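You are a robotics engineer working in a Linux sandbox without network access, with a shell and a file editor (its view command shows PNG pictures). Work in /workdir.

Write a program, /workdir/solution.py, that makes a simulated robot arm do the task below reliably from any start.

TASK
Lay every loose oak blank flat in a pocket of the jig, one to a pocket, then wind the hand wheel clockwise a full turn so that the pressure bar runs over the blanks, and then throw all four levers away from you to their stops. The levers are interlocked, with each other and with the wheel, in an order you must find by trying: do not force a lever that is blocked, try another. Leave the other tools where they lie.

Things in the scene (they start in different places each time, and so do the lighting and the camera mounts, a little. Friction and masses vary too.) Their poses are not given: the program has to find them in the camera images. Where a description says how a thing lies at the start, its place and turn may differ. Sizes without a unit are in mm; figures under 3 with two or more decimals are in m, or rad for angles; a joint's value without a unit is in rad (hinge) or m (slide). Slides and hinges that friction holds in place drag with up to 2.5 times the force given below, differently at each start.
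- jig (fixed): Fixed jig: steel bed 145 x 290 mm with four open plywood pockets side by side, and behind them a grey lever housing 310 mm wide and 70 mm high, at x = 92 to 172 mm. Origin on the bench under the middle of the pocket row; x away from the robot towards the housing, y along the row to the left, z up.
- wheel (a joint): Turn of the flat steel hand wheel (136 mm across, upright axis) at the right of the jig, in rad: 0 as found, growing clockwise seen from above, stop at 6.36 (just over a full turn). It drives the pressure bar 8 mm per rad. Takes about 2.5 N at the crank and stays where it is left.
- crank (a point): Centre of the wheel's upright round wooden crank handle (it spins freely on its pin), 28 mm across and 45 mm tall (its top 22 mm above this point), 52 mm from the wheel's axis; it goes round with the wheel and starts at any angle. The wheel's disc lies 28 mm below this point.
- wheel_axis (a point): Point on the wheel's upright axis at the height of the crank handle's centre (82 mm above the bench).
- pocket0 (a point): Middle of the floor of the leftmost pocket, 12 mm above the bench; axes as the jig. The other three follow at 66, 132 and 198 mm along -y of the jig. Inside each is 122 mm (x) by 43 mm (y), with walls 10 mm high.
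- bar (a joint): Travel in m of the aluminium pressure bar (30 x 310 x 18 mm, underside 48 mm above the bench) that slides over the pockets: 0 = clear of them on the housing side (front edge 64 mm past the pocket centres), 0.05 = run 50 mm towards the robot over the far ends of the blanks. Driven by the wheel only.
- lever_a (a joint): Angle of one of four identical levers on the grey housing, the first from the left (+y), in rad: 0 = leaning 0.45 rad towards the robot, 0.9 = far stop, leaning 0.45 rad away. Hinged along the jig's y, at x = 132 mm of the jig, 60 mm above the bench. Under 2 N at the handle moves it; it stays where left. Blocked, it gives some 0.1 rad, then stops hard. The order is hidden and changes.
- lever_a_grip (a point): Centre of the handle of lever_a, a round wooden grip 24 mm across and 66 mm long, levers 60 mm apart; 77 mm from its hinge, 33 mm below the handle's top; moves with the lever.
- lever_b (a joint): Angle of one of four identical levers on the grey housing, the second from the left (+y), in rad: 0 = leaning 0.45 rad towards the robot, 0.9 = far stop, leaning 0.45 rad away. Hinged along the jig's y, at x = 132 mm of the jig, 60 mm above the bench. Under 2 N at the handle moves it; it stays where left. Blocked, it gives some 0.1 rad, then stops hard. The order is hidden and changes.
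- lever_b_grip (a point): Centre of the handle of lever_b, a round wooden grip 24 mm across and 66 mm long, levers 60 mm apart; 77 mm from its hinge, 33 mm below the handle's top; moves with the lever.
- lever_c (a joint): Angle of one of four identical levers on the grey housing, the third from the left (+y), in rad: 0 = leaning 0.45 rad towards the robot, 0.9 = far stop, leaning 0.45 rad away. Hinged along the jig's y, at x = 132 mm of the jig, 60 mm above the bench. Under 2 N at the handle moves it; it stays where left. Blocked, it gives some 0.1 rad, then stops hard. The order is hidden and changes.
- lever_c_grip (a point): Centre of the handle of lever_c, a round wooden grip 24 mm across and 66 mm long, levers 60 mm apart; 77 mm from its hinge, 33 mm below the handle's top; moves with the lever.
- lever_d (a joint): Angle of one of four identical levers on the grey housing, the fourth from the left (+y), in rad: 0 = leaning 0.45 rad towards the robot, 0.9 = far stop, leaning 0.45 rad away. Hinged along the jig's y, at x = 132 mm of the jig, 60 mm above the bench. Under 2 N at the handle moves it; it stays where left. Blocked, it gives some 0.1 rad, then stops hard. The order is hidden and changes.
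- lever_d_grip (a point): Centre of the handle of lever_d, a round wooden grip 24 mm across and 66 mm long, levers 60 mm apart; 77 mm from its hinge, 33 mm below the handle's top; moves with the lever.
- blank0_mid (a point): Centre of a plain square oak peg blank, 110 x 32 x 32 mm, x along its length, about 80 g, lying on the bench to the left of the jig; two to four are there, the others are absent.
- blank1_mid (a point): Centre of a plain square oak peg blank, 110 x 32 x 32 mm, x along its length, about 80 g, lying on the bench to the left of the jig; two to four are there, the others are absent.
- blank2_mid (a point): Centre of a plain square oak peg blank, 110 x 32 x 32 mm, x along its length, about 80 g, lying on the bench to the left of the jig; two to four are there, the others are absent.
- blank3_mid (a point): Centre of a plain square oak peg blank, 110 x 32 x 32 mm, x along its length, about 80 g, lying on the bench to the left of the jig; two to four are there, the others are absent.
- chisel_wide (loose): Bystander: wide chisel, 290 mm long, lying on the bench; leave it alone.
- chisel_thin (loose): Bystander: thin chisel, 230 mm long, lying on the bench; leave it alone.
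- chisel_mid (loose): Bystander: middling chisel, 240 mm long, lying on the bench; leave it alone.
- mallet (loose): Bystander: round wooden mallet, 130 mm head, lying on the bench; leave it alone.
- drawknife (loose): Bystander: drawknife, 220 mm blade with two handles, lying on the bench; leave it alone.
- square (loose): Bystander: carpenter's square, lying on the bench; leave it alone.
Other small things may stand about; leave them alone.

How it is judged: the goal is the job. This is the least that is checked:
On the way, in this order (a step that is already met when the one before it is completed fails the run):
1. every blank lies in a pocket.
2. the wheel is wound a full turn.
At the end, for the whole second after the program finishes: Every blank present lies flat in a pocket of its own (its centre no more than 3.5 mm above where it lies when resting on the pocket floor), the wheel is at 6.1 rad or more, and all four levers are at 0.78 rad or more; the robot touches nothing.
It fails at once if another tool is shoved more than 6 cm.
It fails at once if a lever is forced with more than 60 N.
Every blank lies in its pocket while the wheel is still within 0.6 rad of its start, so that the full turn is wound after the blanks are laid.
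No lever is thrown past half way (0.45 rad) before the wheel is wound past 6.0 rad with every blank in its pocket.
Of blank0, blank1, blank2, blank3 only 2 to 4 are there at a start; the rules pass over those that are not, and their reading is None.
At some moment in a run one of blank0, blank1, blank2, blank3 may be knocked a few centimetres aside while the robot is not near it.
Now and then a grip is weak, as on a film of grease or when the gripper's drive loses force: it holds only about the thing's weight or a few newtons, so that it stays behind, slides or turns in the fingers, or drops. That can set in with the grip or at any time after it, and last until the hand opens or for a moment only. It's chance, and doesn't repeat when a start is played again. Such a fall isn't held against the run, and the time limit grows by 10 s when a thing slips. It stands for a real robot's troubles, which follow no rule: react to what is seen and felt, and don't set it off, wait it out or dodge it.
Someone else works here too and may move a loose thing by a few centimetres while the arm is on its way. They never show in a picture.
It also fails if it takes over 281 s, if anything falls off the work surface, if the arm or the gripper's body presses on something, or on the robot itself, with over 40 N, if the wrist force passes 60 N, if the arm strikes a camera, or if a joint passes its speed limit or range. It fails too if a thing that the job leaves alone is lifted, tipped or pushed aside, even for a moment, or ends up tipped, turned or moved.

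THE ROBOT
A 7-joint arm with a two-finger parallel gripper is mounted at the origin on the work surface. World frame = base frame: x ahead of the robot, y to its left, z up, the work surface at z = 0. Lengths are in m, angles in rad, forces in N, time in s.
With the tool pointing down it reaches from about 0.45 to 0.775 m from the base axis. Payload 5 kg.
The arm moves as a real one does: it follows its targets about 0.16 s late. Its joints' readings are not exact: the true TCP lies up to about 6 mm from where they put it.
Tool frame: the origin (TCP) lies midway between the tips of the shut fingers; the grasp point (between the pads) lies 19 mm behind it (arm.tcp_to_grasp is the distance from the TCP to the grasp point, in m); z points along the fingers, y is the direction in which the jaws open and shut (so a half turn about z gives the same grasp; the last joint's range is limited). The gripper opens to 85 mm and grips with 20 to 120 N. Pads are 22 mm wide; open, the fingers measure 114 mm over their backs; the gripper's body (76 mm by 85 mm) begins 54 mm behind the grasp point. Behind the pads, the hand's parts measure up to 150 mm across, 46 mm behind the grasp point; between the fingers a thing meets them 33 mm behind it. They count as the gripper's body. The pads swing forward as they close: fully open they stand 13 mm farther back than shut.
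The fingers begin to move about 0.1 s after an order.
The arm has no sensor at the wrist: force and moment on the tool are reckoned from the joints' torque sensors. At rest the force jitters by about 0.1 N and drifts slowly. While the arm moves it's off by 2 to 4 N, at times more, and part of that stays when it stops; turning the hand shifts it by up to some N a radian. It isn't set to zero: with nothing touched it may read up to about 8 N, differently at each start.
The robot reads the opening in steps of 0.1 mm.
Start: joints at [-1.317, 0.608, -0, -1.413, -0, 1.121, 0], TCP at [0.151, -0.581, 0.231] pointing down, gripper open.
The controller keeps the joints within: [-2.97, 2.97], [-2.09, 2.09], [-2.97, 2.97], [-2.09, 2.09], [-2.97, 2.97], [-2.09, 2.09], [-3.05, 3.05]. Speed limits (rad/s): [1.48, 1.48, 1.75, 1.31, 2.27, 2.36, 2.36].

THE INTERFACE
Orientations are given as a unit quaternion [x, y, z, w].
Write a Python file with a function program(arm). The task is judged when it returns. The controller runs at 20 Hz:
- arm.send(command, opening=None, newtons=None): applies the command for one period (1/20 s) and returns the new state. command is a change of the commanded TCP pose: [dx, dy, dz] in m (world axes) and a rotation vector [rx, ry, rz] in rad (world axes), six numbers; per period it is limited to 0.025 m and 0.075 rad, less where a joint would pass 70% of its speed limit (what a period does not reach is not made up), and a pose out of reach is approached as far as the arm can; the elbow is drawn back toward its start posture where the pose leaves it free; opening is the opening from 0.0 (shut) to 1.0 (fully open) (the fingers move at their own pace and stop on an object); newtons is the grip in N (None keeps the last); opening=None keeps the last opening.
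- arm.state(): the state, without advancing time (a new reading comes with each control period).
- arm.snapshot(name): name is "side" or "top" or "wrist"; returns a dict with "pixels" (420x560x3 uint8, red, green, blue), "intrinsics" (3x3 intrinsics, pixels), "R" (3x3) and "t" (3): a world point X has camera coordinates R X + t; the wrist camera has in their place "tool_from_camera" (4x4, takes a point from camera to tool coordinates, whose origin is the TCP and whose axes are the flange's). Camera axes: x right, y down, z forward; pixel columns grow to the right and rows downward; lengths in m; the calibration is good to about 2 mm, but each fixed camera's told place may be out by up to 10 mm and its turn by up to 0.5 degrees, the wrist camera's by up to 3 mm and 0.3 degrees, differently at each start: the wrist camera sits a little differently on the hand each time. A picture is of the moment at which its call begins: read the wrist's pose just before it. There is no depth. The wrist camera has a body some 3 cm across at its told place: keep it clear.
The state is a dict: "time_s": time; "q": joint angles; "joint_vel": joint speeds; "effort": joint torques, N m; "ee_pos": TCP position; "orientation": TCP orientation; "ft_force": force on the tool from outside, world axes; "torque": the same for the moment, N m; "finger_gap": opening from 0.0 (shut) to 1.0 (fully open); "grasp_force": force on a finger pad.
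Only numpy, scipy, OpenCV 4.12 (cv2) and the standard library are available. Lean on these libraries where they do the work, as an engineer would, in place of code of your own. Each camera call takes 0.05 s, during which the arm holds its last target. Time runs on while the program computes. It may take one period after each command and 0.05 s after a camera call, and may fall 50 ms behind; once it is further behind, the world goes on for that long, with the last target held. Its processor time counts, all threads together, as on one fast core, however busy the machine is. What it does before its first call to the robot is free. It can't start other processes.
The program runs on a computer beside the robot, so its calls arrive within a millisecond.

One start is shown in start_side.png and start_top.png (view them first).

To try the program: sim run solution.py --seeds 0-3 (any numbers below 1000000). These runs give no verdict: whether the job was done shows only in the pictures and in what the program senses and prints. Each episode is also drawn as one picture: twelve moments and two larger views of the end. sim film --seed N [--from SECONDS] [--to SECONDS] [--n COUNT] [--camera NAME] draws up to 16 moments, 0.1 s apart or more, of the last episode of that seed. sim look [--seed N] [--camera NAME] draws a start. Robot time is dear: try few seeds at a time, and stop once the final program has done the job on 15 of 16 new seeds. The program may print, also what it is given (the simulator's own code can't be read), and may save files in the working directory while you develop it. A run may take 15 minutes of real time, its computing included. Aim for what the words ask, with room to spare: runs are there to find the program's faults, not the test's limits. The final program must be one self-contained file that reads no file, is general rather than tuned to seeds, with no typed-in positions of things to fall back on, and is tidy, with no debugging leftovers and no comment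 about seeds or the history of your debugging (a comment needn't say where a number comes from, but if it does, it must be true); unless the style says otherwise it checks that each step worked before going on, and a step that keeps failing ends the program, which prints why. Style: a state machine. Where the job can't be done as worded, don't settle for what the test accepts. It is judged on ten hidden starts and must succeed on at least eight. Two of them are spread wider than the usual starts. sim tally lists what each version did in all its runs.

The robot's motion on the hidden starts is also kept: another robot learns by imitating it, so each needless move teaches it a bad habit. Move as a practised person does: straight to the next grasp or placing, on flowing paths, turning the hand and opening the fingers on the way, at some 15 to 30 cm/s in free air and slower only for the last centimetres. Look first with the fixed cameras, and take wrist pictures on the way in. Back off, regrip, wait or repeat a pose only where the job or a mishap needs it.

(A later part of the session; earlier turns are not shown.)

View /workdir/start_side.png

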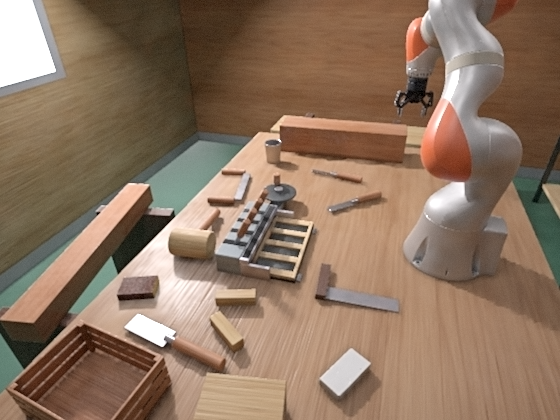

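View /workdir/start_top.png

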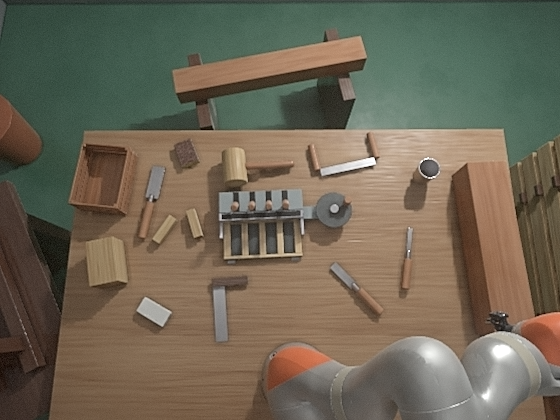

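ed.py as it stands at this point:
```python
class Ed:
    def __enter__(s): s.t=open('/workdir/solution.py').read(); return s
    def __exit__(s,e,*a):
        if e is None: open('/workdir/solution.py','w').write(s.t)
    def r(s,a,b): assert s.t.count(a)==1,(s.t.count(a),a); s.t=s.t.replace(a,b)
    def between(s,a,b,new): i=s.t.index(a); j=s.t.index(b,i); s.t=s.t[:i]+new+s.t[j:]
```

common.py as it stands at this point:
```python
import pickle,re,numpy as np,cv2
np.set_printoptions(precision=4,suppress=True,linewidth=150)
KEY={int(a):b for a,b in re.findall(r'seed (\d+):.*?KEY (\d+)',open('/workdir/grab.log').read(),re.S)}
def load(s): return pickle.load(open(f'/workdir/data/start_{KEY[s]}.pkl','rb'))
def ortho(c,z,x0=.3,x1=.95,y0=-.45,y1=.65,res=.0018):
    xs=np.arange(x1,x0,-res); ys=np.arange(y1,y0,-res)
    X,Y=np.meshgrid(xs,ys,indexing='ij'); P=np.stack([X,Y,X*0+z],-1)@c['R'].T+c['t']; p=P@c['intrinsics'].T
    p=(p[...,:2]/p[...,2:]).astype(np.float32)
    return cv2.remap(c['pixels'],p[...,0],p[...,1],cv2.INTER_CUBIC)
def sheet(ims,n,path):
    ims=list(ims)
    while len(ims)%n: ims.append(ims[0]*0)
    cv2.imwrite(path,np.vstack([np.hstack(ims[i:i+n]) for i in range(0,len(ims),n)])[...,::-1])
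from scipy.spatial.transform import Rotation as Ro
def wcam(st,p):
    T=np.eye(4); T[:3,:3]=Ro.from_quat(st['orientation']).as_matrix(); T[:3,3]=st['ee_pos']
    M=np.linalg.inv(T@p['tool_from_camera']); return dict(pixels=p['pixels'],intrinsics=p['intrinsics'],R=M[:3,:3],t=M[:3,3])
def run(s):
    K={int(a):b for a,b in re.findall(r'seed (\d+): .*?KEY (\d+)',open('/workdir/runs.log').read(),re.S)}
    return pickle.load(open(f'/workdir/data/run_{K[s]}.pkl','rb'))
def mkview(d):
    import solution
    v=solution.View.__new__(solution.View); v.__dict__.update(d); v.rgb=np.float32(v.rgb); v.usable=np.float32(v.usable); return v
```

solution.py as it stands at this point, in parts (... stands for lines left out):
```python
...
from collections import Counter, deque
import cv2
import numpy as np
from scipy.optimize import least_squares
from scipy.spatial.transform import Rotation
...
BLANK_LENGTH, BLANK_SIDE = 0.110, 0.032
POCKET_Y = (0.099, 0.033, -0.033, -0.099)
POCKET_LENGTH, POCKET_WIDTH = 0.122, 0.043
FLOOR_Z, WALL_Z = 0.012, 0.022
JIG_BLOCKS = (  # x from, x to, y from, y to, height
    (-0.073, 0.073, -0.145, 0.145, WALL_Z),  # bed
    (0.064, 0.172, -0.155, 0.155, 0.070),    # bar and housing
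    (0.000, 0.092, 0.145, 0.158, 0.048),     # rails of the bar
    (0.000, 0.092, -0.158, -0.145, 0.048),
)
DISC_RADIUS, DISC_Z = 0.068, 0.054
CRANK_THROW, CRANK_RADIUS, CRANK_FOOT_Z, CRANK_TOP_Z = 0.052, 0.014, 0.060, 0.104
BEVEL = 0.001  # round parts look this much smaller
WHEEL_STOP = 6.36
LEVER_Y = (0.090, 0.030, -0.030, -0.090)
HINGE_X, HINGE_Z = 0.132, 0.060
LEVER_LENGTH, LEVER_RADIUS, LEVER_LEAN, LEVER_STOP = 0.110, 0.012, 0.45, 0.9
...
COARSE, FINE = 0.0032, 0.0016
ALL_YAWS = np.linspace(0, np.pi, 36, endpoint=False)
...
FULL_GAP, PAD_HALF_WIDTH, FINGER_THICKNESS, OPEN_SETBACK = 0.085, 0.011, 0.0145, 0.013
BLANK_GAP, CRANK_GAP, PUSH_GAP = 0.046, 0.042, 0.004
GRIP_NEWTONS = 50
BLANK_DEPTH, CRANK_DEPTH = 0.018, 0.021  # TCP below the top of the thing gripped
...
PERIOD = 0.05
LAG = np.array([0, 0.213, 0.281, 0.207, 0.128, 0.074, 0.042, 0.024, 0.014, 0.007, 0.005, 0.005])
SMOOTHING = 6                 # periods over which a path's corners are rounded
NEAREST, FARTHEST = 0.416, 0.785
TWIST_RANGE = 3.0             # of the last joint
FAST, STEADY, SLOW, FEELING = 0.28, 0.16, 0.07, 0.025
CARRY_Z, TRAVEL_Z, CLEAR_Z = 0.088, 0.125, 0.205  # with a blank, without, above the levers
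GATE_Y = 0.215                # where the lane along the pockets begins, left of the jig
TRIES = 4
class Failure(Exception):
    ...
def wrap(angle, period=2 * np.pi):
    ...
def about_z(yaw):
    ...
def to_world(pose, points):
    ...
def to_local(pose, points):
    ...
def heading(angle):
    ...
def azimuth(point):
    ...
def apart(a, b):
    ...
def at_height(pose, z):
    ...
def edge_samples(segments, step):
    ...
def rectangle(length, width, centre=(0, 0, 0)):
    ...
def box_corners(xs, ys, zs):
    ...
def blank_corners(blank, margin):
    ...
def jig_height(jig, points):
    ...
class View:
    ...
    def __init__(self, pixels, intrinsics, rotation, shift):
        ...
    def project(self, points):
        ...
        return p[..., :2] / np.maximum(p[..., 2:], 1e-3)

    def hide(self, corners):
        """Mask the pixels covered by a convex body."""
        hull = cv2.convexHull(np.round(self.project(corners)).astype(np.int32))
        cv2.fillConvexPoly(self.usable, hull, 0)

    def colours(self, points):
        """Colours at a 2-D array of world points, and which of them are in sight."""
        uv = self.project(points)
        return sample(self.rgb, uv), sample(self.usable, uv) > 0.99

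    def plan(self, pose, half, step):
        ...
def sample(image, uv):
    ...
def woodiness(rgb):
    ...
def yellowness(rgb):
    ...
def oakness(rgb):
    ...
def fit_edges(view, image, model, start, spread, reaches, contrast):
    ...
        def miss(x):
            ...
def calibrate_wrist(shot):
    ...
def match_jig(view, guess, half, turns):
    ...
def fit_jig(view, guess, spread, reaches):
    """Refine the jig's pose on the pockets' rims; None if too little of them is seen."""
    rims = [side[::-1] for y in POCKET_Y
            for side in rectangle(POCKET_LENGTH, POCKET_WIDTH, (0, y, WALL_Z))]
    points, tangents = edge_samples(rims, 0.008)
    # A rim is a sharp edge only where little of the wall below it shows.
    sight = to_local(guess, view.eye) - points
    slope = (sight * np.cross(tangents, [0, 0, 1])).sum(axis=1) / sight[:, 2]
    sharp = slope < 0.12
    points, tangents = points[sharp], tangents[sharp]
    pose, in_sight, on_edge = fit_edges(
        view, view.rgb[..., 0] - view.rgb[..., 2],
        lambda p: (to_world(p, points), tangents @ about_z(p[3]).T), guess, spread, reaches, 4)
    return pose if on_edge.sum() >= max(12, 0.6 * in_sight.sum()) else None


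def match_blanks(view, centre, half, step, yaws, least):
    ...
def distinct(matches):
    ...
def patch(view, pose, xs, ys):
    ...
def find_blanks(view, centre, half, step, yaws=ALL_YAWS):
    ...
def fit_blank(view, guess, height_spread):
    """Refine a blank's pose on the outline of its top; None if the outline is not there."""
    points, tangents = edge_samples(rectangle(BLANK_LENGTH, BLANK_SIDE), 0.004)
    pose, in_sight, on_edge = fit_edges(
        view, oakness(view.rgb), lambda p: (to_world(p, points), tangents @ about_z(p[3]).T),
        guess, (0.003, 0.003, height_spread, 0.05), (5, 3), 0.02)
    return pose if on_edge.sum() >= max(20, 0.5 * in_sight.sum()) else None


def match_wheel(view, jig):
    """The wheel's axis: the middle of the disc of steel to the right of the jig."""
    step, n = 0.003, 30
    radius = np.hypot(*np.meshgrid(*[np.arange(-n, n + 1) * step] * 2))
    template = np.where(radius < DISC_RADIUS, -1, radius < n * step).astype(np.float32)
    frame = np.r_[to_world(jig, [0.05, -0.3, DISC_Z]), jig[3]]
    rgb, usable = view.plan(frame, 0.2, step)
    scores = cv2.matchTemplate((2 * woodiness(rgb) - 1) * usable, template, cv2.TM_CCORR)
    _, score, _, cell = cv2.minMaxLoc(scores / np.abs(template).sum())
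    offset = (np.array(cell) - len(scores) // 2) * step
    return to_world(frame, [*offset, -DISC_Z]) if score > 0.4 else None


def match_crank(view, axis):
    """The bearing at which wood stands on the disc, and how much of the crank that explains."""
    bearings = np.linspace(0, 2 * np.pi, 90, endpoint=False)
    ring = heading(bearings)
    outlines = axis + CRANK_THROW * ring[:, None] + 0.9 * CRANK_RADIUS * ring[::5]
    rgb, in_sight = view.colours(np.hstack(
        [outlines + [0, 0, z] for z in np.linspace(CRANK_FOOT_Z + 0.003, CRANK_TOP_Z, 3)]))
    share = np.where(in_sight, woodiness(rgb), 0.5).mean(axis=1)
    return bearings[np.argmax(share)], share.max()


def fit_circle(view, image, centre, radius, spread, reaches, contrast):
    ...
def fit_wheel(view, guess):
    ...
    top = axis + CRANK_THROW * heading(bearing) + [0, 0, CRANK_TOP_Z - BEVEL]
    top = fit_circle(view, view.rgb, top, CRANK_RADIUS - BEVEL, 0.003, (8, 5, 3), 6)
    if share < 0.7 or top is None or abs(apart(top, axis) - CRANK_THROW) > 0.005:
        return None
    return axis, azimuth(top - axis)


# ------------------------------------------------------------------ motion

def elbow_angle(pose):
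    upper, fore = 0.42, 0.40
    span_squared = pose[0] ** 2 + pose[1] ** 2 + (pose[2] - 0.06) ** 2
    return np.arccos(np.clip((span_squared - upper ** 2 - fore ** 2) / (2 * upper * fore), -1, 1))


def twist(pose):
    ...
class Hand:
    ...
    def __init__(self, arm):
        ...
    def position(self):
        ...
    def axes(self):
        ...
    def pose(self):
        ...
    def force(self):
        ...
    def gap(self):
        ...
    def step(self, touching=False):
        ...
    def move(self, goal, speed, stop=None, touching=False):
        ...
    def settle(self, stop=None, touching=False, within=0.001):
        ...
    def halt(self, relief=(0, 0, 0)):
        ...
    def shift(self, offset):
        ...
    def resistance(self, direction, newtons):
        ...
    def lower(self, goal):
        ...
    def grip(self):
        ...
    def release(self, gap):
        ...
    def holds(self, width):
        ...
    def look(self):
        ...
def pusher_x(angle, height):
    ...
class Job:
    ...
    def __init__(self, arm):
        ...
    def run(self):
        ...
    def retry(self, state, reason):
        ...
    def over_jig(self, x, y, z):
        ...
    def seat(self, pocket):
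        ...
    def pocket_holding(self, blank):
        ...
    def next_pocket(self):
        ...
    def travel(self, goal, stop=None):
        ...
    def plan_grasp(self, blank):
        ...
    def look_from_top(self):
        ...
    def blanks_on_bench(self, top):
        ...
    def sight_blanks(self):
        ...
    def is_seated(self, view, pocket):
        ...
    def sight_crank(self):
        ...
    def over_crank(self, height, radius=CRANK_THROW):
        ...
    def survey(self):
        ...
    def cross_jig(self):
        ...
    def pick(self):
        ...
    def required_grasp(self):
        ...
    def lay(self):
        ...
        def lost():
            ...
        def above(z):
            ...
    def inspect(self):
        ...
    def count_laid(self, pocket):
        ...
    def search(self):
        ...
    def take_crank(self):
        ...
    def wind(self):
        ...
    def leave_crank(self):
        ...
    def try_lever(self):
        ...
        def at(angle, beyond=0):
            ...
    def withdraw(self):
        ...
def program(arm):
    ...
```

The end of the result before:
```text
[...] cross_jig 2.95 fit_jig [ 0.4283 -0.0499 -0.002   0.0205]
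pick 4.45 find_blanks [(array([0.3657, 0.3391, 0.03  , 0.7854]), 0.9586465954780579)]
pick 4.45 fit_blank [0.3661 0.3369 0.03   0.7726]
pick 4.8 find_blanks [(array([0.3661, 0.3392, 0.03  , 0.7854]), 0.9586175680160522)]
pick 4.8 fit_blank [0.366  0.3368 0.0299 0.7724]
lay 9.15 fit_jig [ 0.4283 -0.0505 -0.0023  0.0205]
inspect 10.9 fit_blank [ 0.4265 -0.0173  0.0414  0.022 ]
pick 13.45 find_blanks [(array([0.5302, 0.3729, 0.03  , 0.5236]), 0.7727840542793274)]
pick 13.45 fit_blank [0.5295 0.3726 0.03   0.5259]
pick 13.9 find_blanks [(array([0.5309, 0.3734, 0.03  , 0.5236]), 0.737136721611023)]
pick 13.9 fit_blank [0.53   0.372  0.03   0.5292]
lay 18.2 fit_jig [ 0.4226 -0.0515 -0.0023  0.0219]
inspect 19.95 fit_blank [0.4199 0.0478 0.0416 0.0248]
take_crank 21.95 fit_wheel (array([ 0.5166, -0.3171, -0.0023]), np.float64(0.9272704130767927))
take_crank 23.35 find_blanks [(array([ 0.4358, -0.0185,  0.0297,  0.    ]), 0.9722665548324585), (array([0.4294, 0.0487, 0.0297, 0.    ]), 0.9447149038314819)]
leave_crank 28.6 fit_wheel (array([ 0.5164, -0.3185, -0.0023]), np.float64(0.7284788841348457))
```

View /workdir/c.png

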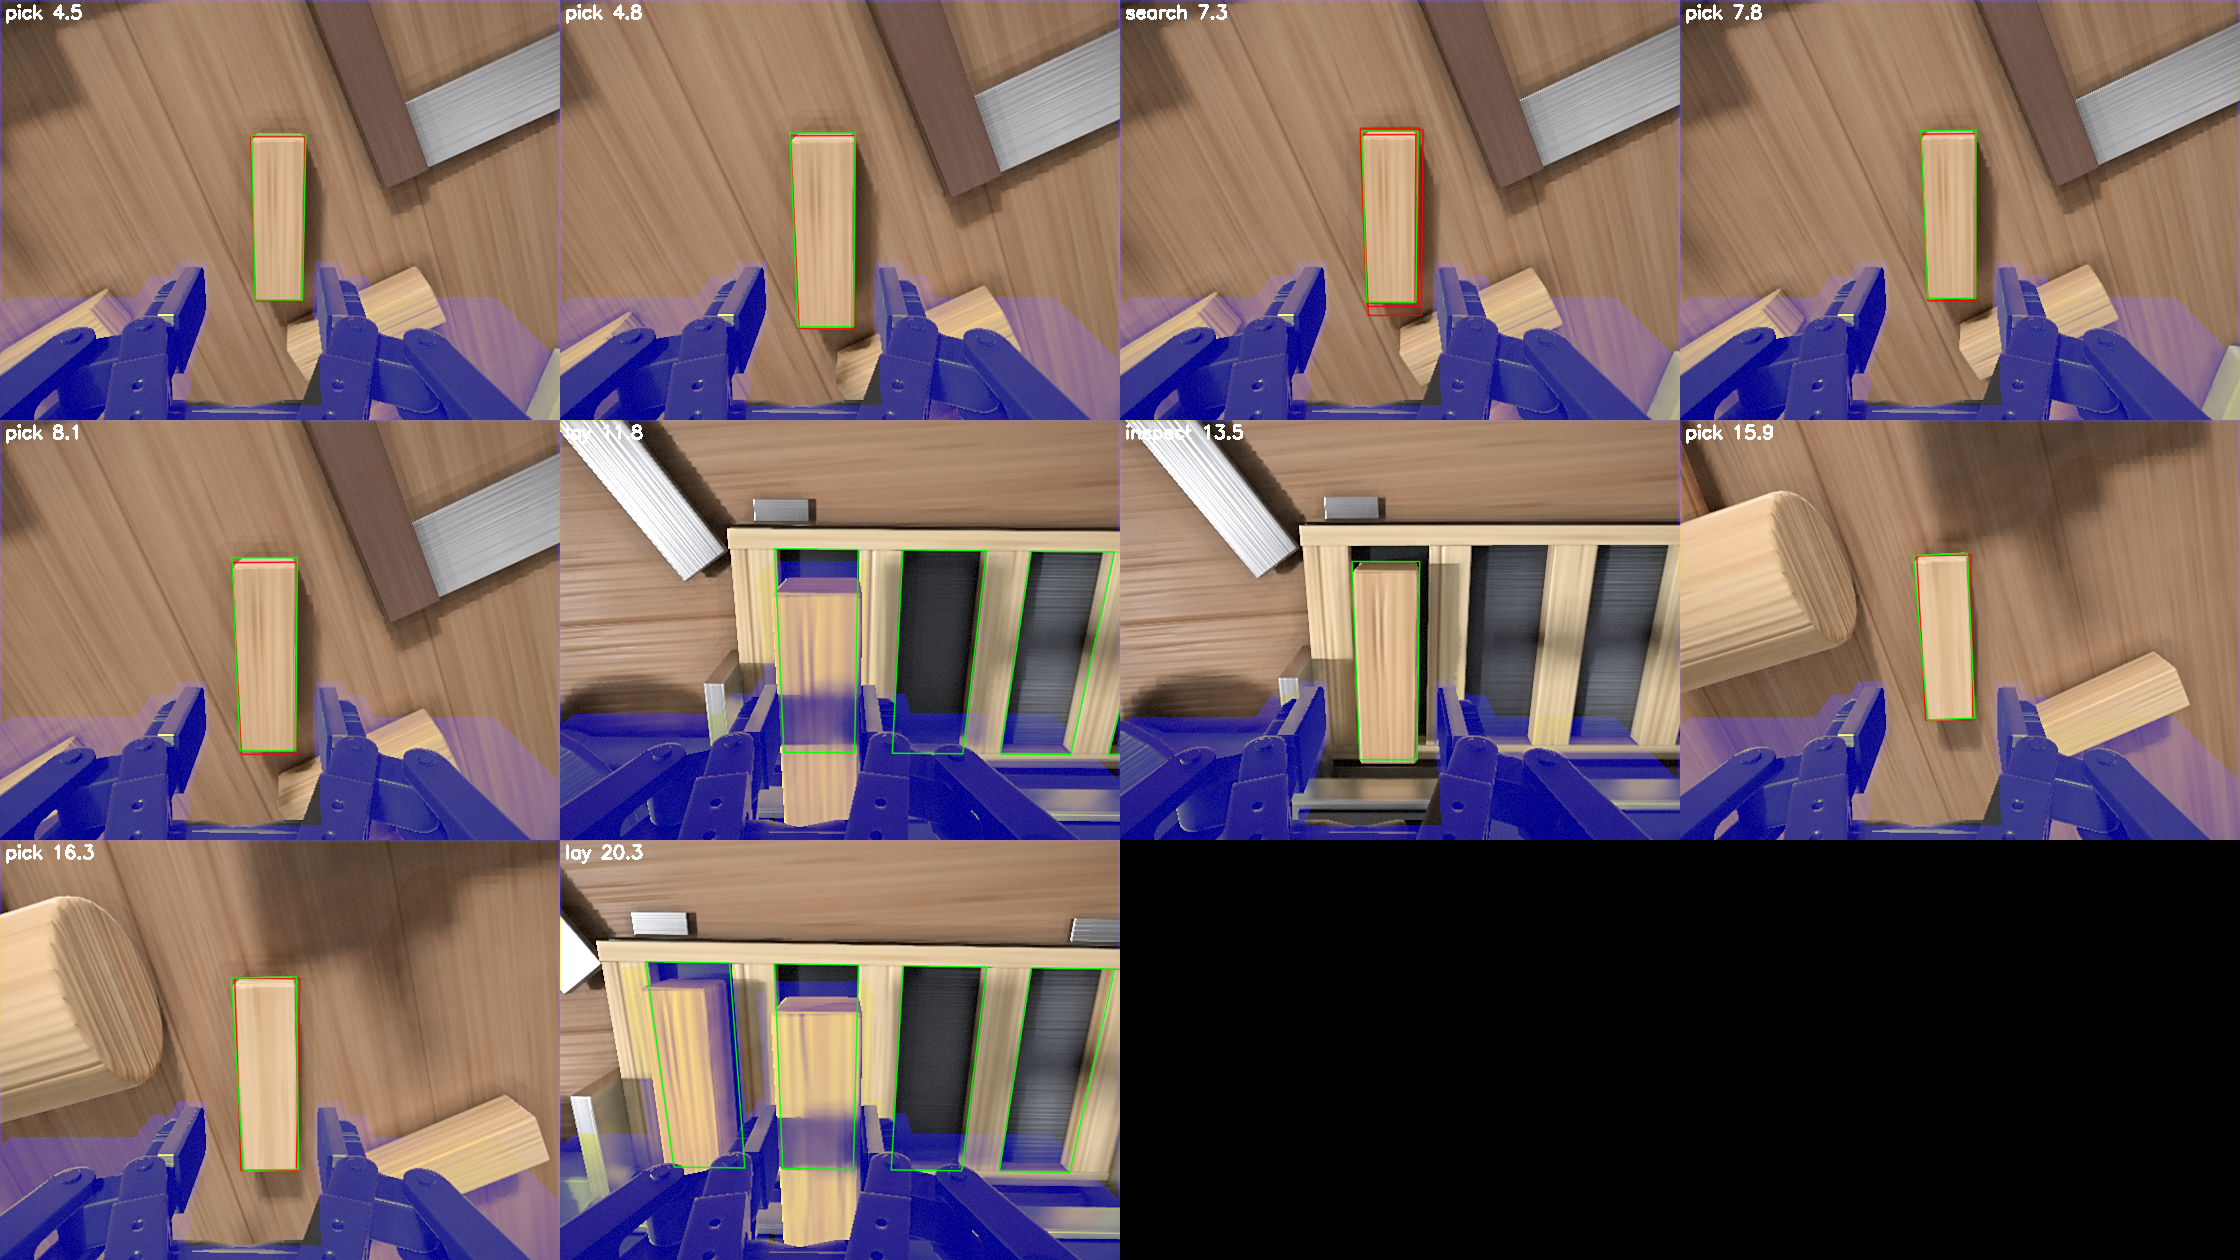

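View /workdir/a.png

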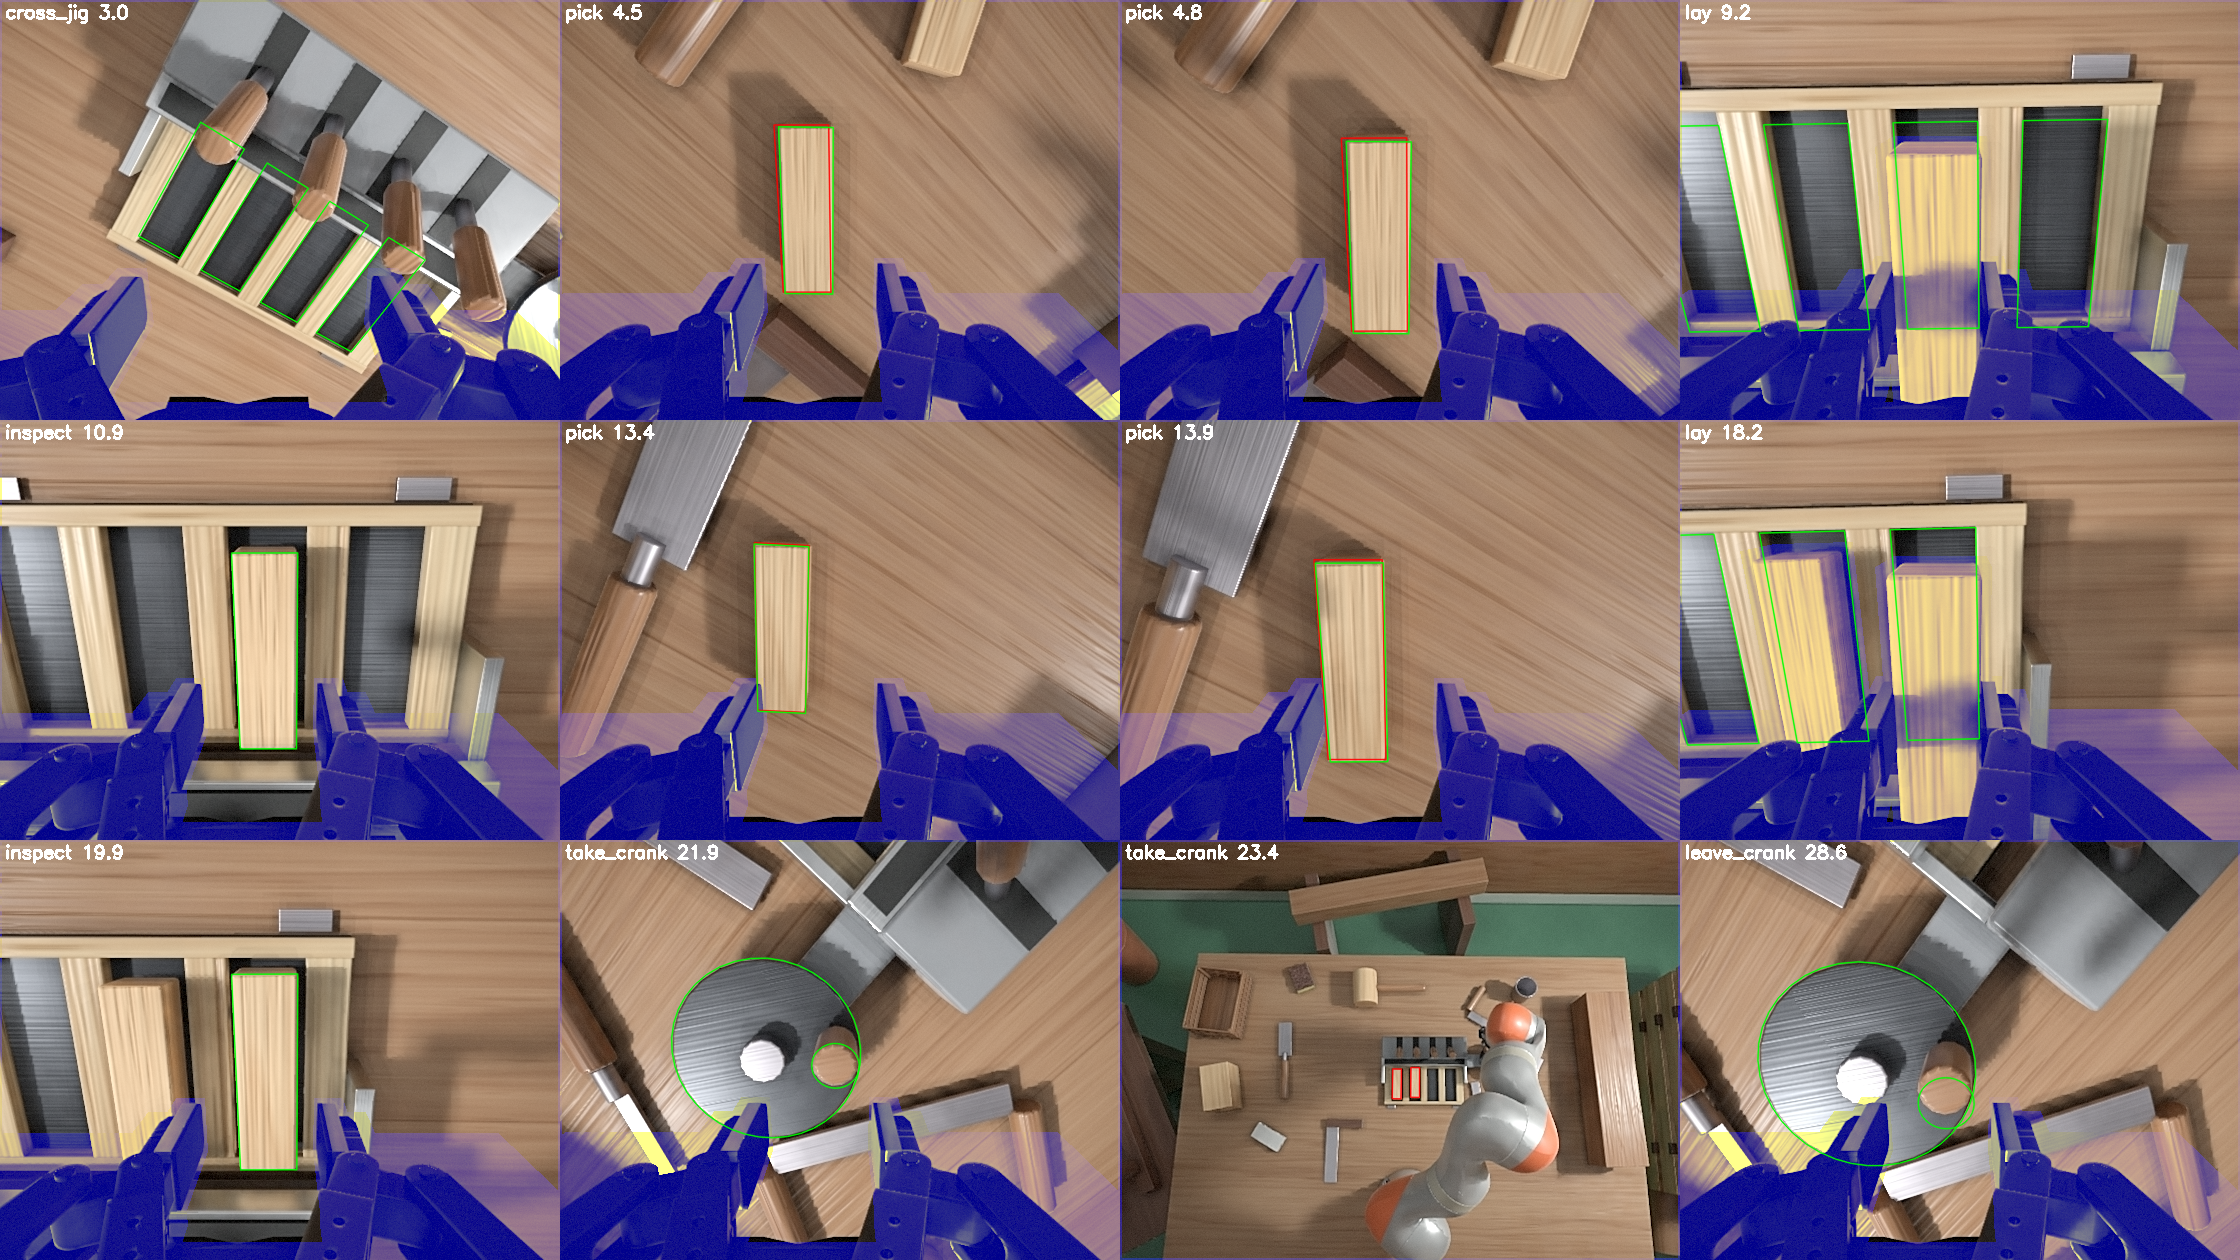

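```bash
cd /workdir; python3 - <<'E'
from ed import Ed
with Ed() as e:
    e.r("    def colours(self",'''    def flank(self, pose, points, tangents):
        """How much shows of the upright face below each edge, as a share of its height."""
        sight = to_local(pose, self.eye) - points
        return (sight * np.cross(tangents, [0, 0, 1])).sum(axis=1) / sight[:, 2]

    def colours(self''')
    e.between("    # A rim is a sharp edge only","    pose, in_sight, on_edge",'''    # A rim is sharp only where little of its wall shows. The near rims are
    # used even so, halfway down the wall, as the bar may hide the far ones.
    sharp = view.flank(guess, points, tangents) < 0.12
    near, far = (np.isclose(points[:, 0], side * POCKET_LENGTH / 2) for side in (-1, 1))
    points[~sharp, 2] = (FLOOR_Z + WALL_Z) / 2
    used = near | (sharp & ~far)
    points, tangents = points[used], tangents[used]
''')
    e.r("edge_samples(rims, 0.008)","edge_samples(rims, 0.005)")
    e.between("    points, tangents = edge_samples(rectangle(BLANK_LENGTH, BLANK_SIDE), 0.004)","    pose, in_sight",'''    points, tangents = edge_samples(rectangle(BLANK_LENGTH, BLANK_SIDE), 0.004)
    # A lit flank merges with the top, so its edge is left out if the other three will do.
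    sharp = view.flank(guess, points, tangents) < 0.04
    if sharp.mean() > 0.8:
        points, tangents = points[sharp], tangents[sharp]
''')
    e.r("def match_wheel(",'''def fit_held_blank(view, expected):
    """How far a held blank has slid along, sunk and pitched; None if it is not made out."""
    points, tangents = edge_samples(rectangle(BLANK_LENGTH, BLANK_SIDE), 0.003)

    def outline(shift):
        pitch = Rotation.from_rotvec([0, shift[2], 0])
        return (to_world(expected, pitch.apply(points) + [shift[0], 0, -shift[1]]),
                pitch.apply(tangents) @ about_z(expected[3]).T)

    shift, in_sight, on_edge = fit_edges(
        view, view.rgb, outline, np.zeros(3), (0.003, 0.004, 0.05), (7, 3), 5)
    return shift if on_edge.sum() >= max(15, 0.5 * in_sight.sum()) else None


def match_wheel(''')
    e.between("def match_crank(","\n\n# ------------------------------------------------------------------ motion",'''def crank_outline(view, foot):
    """Points and tangents of the crank's outline, from its foot: both sides and the far rim."""
    away = azimuth(foot - view.eye)
    turns = np.r_[[-np.pi / 2] * 10, np.linspace(-np.pi / 2, np.pi / 2, 24), [np.pi / 2] * 10]
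    side = np.linspace(CRANK_FOOT_Z + 0.005, CRANK_TOP_Z - BEVEL, 10)
    heights = np.r_[side, [side[-1]] * 24, side[::-1]]
    outward = heading(away + turns)
    return (CRANK_RADIUS - BEVEL) * outward + np.outer(heights, [0, 0, 1]), np.cross([0, 0, 1], outward)


def match_crank(view, axis):
    """The bearing at which wood of the crank's shape stands on the disc, and the share of wood."""
    bearings = np.linspace(0, 2 * np.pi, 180, endpoint=False)
    feet = axis + CRANK_THROW * heading(bearings)[:, None]
    outline, _ = crank_outline(view, axis)

    def wood(points):
        rgb, in_sight = view.colours(feet + points)
        return np.where(in_sight, woodiness(rgb), 0.5).mean(axis=1)

    inside, outside = (wood(outline * [scale, scale, 1]) for scale in (0.8, 1.2))
    base = wood(0.6 * CRANK_RADIUS * heading(bearings[::15]) + [0, 0, CRANK_FOOT_Z + 0.005])
    best = np.argmax(inside + base - 0.5 * outside)
    return bearings[best], inside[best]


def fit_wheel(view, axis):
    """The wheel's axis and the crank's bearing from it; None if they are not made out."""
    ring = heading(np.linspace(0, 2 * np.pi, 60, endpoint=False))
    rim = (DISC_RADIUS - BEVEL) * ring + [0, 0, DISC_Z]
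    for image, reaches, contrast in ((woodiness(view.rgb), (18, 8), 0.1), (view.rgb, (5, 3), 6)):
        axis, in_sight, on_edge = fit_edges(view, image, lambda p: (p + rim, np.cross(ring, [0, 0, 1])),
                                            axis, (0.005, 0.005, 0), reaches, contrast)
    bearing, share = match_crank(view, axis)
    if on_edge.sum() < max(12, 0.4 * in_sight.sum()) or share < 0.7:
        return None
    foot = axis + CRANK_THROW * heading(bearing)
    outline, tangents = crank_outline(view, foot)
    foot, _, on_edge = fit_edges(view, view.rgb, lambda p: (p + outline, tangents),
                                 foot, (0.002, 0.002, 0), (6, 3), 6)
    if on_edge.mean() < 0.4 or abs(apart(foot, axis) - CRANK_THROW) > 0.005:
        return None
    return axis, azimuth(foot - axis)
''')
E
cat > t9.py <<'E'
from common import *
from solution import *
import sys
np.set_printoptions(precision=1)
for s in map(int,sys.argv[1:]):
    r=run(s); J=r['jig']; print('seed',s); L=r['log']; T=np.array([l[3]['time_s'] for l in L])
    for st,t,n,d,x,res in r['calls']:
        v=mkview(d)
        if n=='fit_jig' and st=='survey': print(' top crank',match_crank(v,match_wheel(v,res)))
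        if n=='fit_jig' and st!='survey':
            q=fit_jig(v,x[0],x[1],(22,6,3) if st=='lay' else x[2]); print(' ',st,None if q is None else q*1000)
        if n=='fit_jig' and st=='lay':
            S=L[np.searchsorted(T,t-.01)-1][3]; ax=Ro.from_quat(S['orientation']).as_matrix(); v.usable[:]=0; v.usable[2:395,2:-2]=1
            for sd in(1,-1):
                for b in(box_corners((-.012,.012),(.0145,.03),(0,-.04)),box_corners((-.017,.017),(.0145,.075),(-.038,-.1))): v.hide(b*[1,sd,1]@ax.T+S['ee_pos'])
            q=fit_held_blank(v,np.r_[S['ee_pos']+[0,0,.018],azimuth(ax[:,0])]); print('      held',None if q is None else q*1000)
        if n=='fit_blank':
            q=fit_blank(v,x[0],.005); print('   ',st,None if q is None else (np.r_[q[:2]-x[0][:2],q[2]-J[2]])*1000,end='' if st=='pick' else '\n')
        if n=='fit_wheel': q=fit_wheel(v,*x); print(' wheel',q and (to_local(J,q[0])*1000,q[1]))
E
python3 t9.py 0 1 2 3 4
```

```text
seed 0
 top crank (np.float64(1.710422666954443), np.float32(0.7528698))
  cross_jig [485.2 -78.4  -2.4 -13.6]
    pick [-0.3  1.2 30.9]    pick [-2.8  1.3 30.7]  lay [483.3 -78.8  -2.5 -14.7]
      held [-1.3  2.3 75.4]
    inspect [-0.9  0.3 45.8]
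    pick [-1.1 -0.6 30.4]    pick [-1.8 -0.4 28.9]  lay [483.9 -79.8  -1.8 -15.1]
      held [-1.   1.  14.6]
    inspect [-1.8  2.8 46.2]
    search [-4.6  0.3 44.6]
    pick [ 0.1  0.8 29.9]    pick [-1.3  1.  29.7]  lay None
      held [-0.7  0.8 15.1]
    inspect [ 0.4  0.1 44.6]
 wheel (array([  89.5, -268.8,    0. ]), np.float64(1.7037023569971745))
 wheel (array([  89.4, -268. ,    0. ]), np.float64(1.6342298330912315))
seed 1
 top crank (np.float64(5.82939970166106), np.float32(0.99773175))
  cross_jig [472.4  28.6  -3.  103. ]
    pick [ 1.2  0.7 30.4]    pick [ 2.3  1.1 31.3]  lay [472.2  28.8  -2.6  99.5]
      held [-1.8  1.   4.1]
    inspect [ 0.9  0.3 44.1]
    pick [-0.3  0.6 32.4]    pick [ 1.1  1.3 32.6]  lay [472.7  27.9  -2.7  99.7]
      held [-1.2  1.4  6.9]
    inspect [-0.1  0.4 45.3]
    pick [ 1.1 -0.4 32.7]    pick [ 2.2 -0.4 32.3]  lay None
      held [-0.8  1.1  9.7]
    inspect [-0.4  0.4 45.7]
 wheel (array([  89.5, -268.2,    0. ]), np.float64(-0.4863590215213219))
 wheel (array([  89.2, -269.2,    0. ]), np.float64(-0.5537259657397923))
seed 2
 top crank (np.float64(5.270894341022875), np.float32(0.9999428))
  cross_jig [466.2 -64.3  -0.6 -66.3]
    pick [-0.1  0.2 31.5]    pick [ 1.2  1.8 29.3]    search [-0.4  0.9 31.3]
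    pick [ 0.4  0.9 30.6]    pick [ 1.   1.5 30. ]  lay [465.7 -66.1  -0.7 -69.1]
      held [1.1 3.9 5.8]
    inspect [ 3.1  0.2 44. ]
    pick [ 1.3  2.6 27.8]    pick [ 1.5  3.9 27.2]  lay [465.6 -66.3  -1.  -69.5]
      held [ 1.6  3.1 -0.1]
    inspect [ 3.3  0.3 43.1]
    pick [ 2.4  0.3 27.6]    pick [ 3.5  0.  26.9]  lay [466.4 -67.3  -1.  -68.7]
      held [-2.8  2.2 20.8]
    inspect [ 2.2  0.8 42.6]
    pick [-1.9 -1.1 29.9]    pick [-1.9 -0.6 30.1]  lay None
      held [ 0.1  1.7 16.3]
    inspect [-0.4  0.6 44.5]
 wheel (array([  89.7, -267.9,    0. ]), np.float64(-1.0588460811501863))
 wheel (array([  89.7, -267.4,    0. ]), np.float64(-1.1171965479451917))
seed 3
 top crank (np.float64(0.8377580409572782), np.float32(0.6677687))
  cross_jig [424.3 -49.9  -1.9  21.5]
    pick [ 0.2 -2.3 31.4]    pick [-0.5 -2.5 30.6]  lay [421.5 -50.6  -2.3  19.8]
      held [ 0.6  0.8 14.4]
    inspect [-2.5  0.3 45.4]
    pick [ 0.8 -0.8 35. ]    pick [-1.  -1.4 32.2]  lay [422.1 -51.5  -2.3  20.1]
      held [0.2 1.4 6.1]
    inspect [-2.1  0.3 45.8]
 wheel (array([  88.2, -267.5,    0. ]), np.float64(0.92932102006661))
 wheel (array([  87.9, -269. ,    0. ]), np.float64(0.8501738301078886))
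seed 4
 top crank (np.float64(0.5934119456780721), np.float32(0.7472794))
  cross_jig [443.3 -76.1  -2.7  79.5]
    pick [ 0.8 -1.6 26.4]    pick [ 2.4 -2.1 24.9]  lay [442.2 -77.   -1.2  80.5]
      held [-1.2  2.8 81.5]
    inspect [ 0.   0.  42.3]
    pick [-1.9  1.5 26.6]    pick [-4.   1.9 24.6]    search [-1.7  1.8 26.1]
    pick [-0.2  1.6 25.6]    pick [-1.1  0.  25.7]    search [-3.2  1.9 26.2]
    pick [-1.4  1.7 26.1]    pick [-1.1  1.6 25.7]  lay [442.8 -77.2  -1.4  80.1]
      held [ 0.9 -0.8  5.2]
    inspect [ 2.5 -0.  41.7]
    pick [ 0.5  1.4 28.3]    pick [ 0.1  1.3 29.4]  lay [442.9 -77.1  -1.5  80. ]
      held [-0.6 -0.1  3.4]
    inspect [ 0.1  0.1 44.1]
    pick [ 0.9  1.3 29.6]    pick [-0.5  2.2 28.4]  lay None
      held [ 2.8 -0.1 11. ]
    inspect [ 1.7  0.  42.7]
 wheel (array([  89.2, -268.9,    0. ]), np.float64(0.6830103221342031))
 wheel (array([  89.4, -268.5,    0. ]), np.float64(0.6060640438988796))
```

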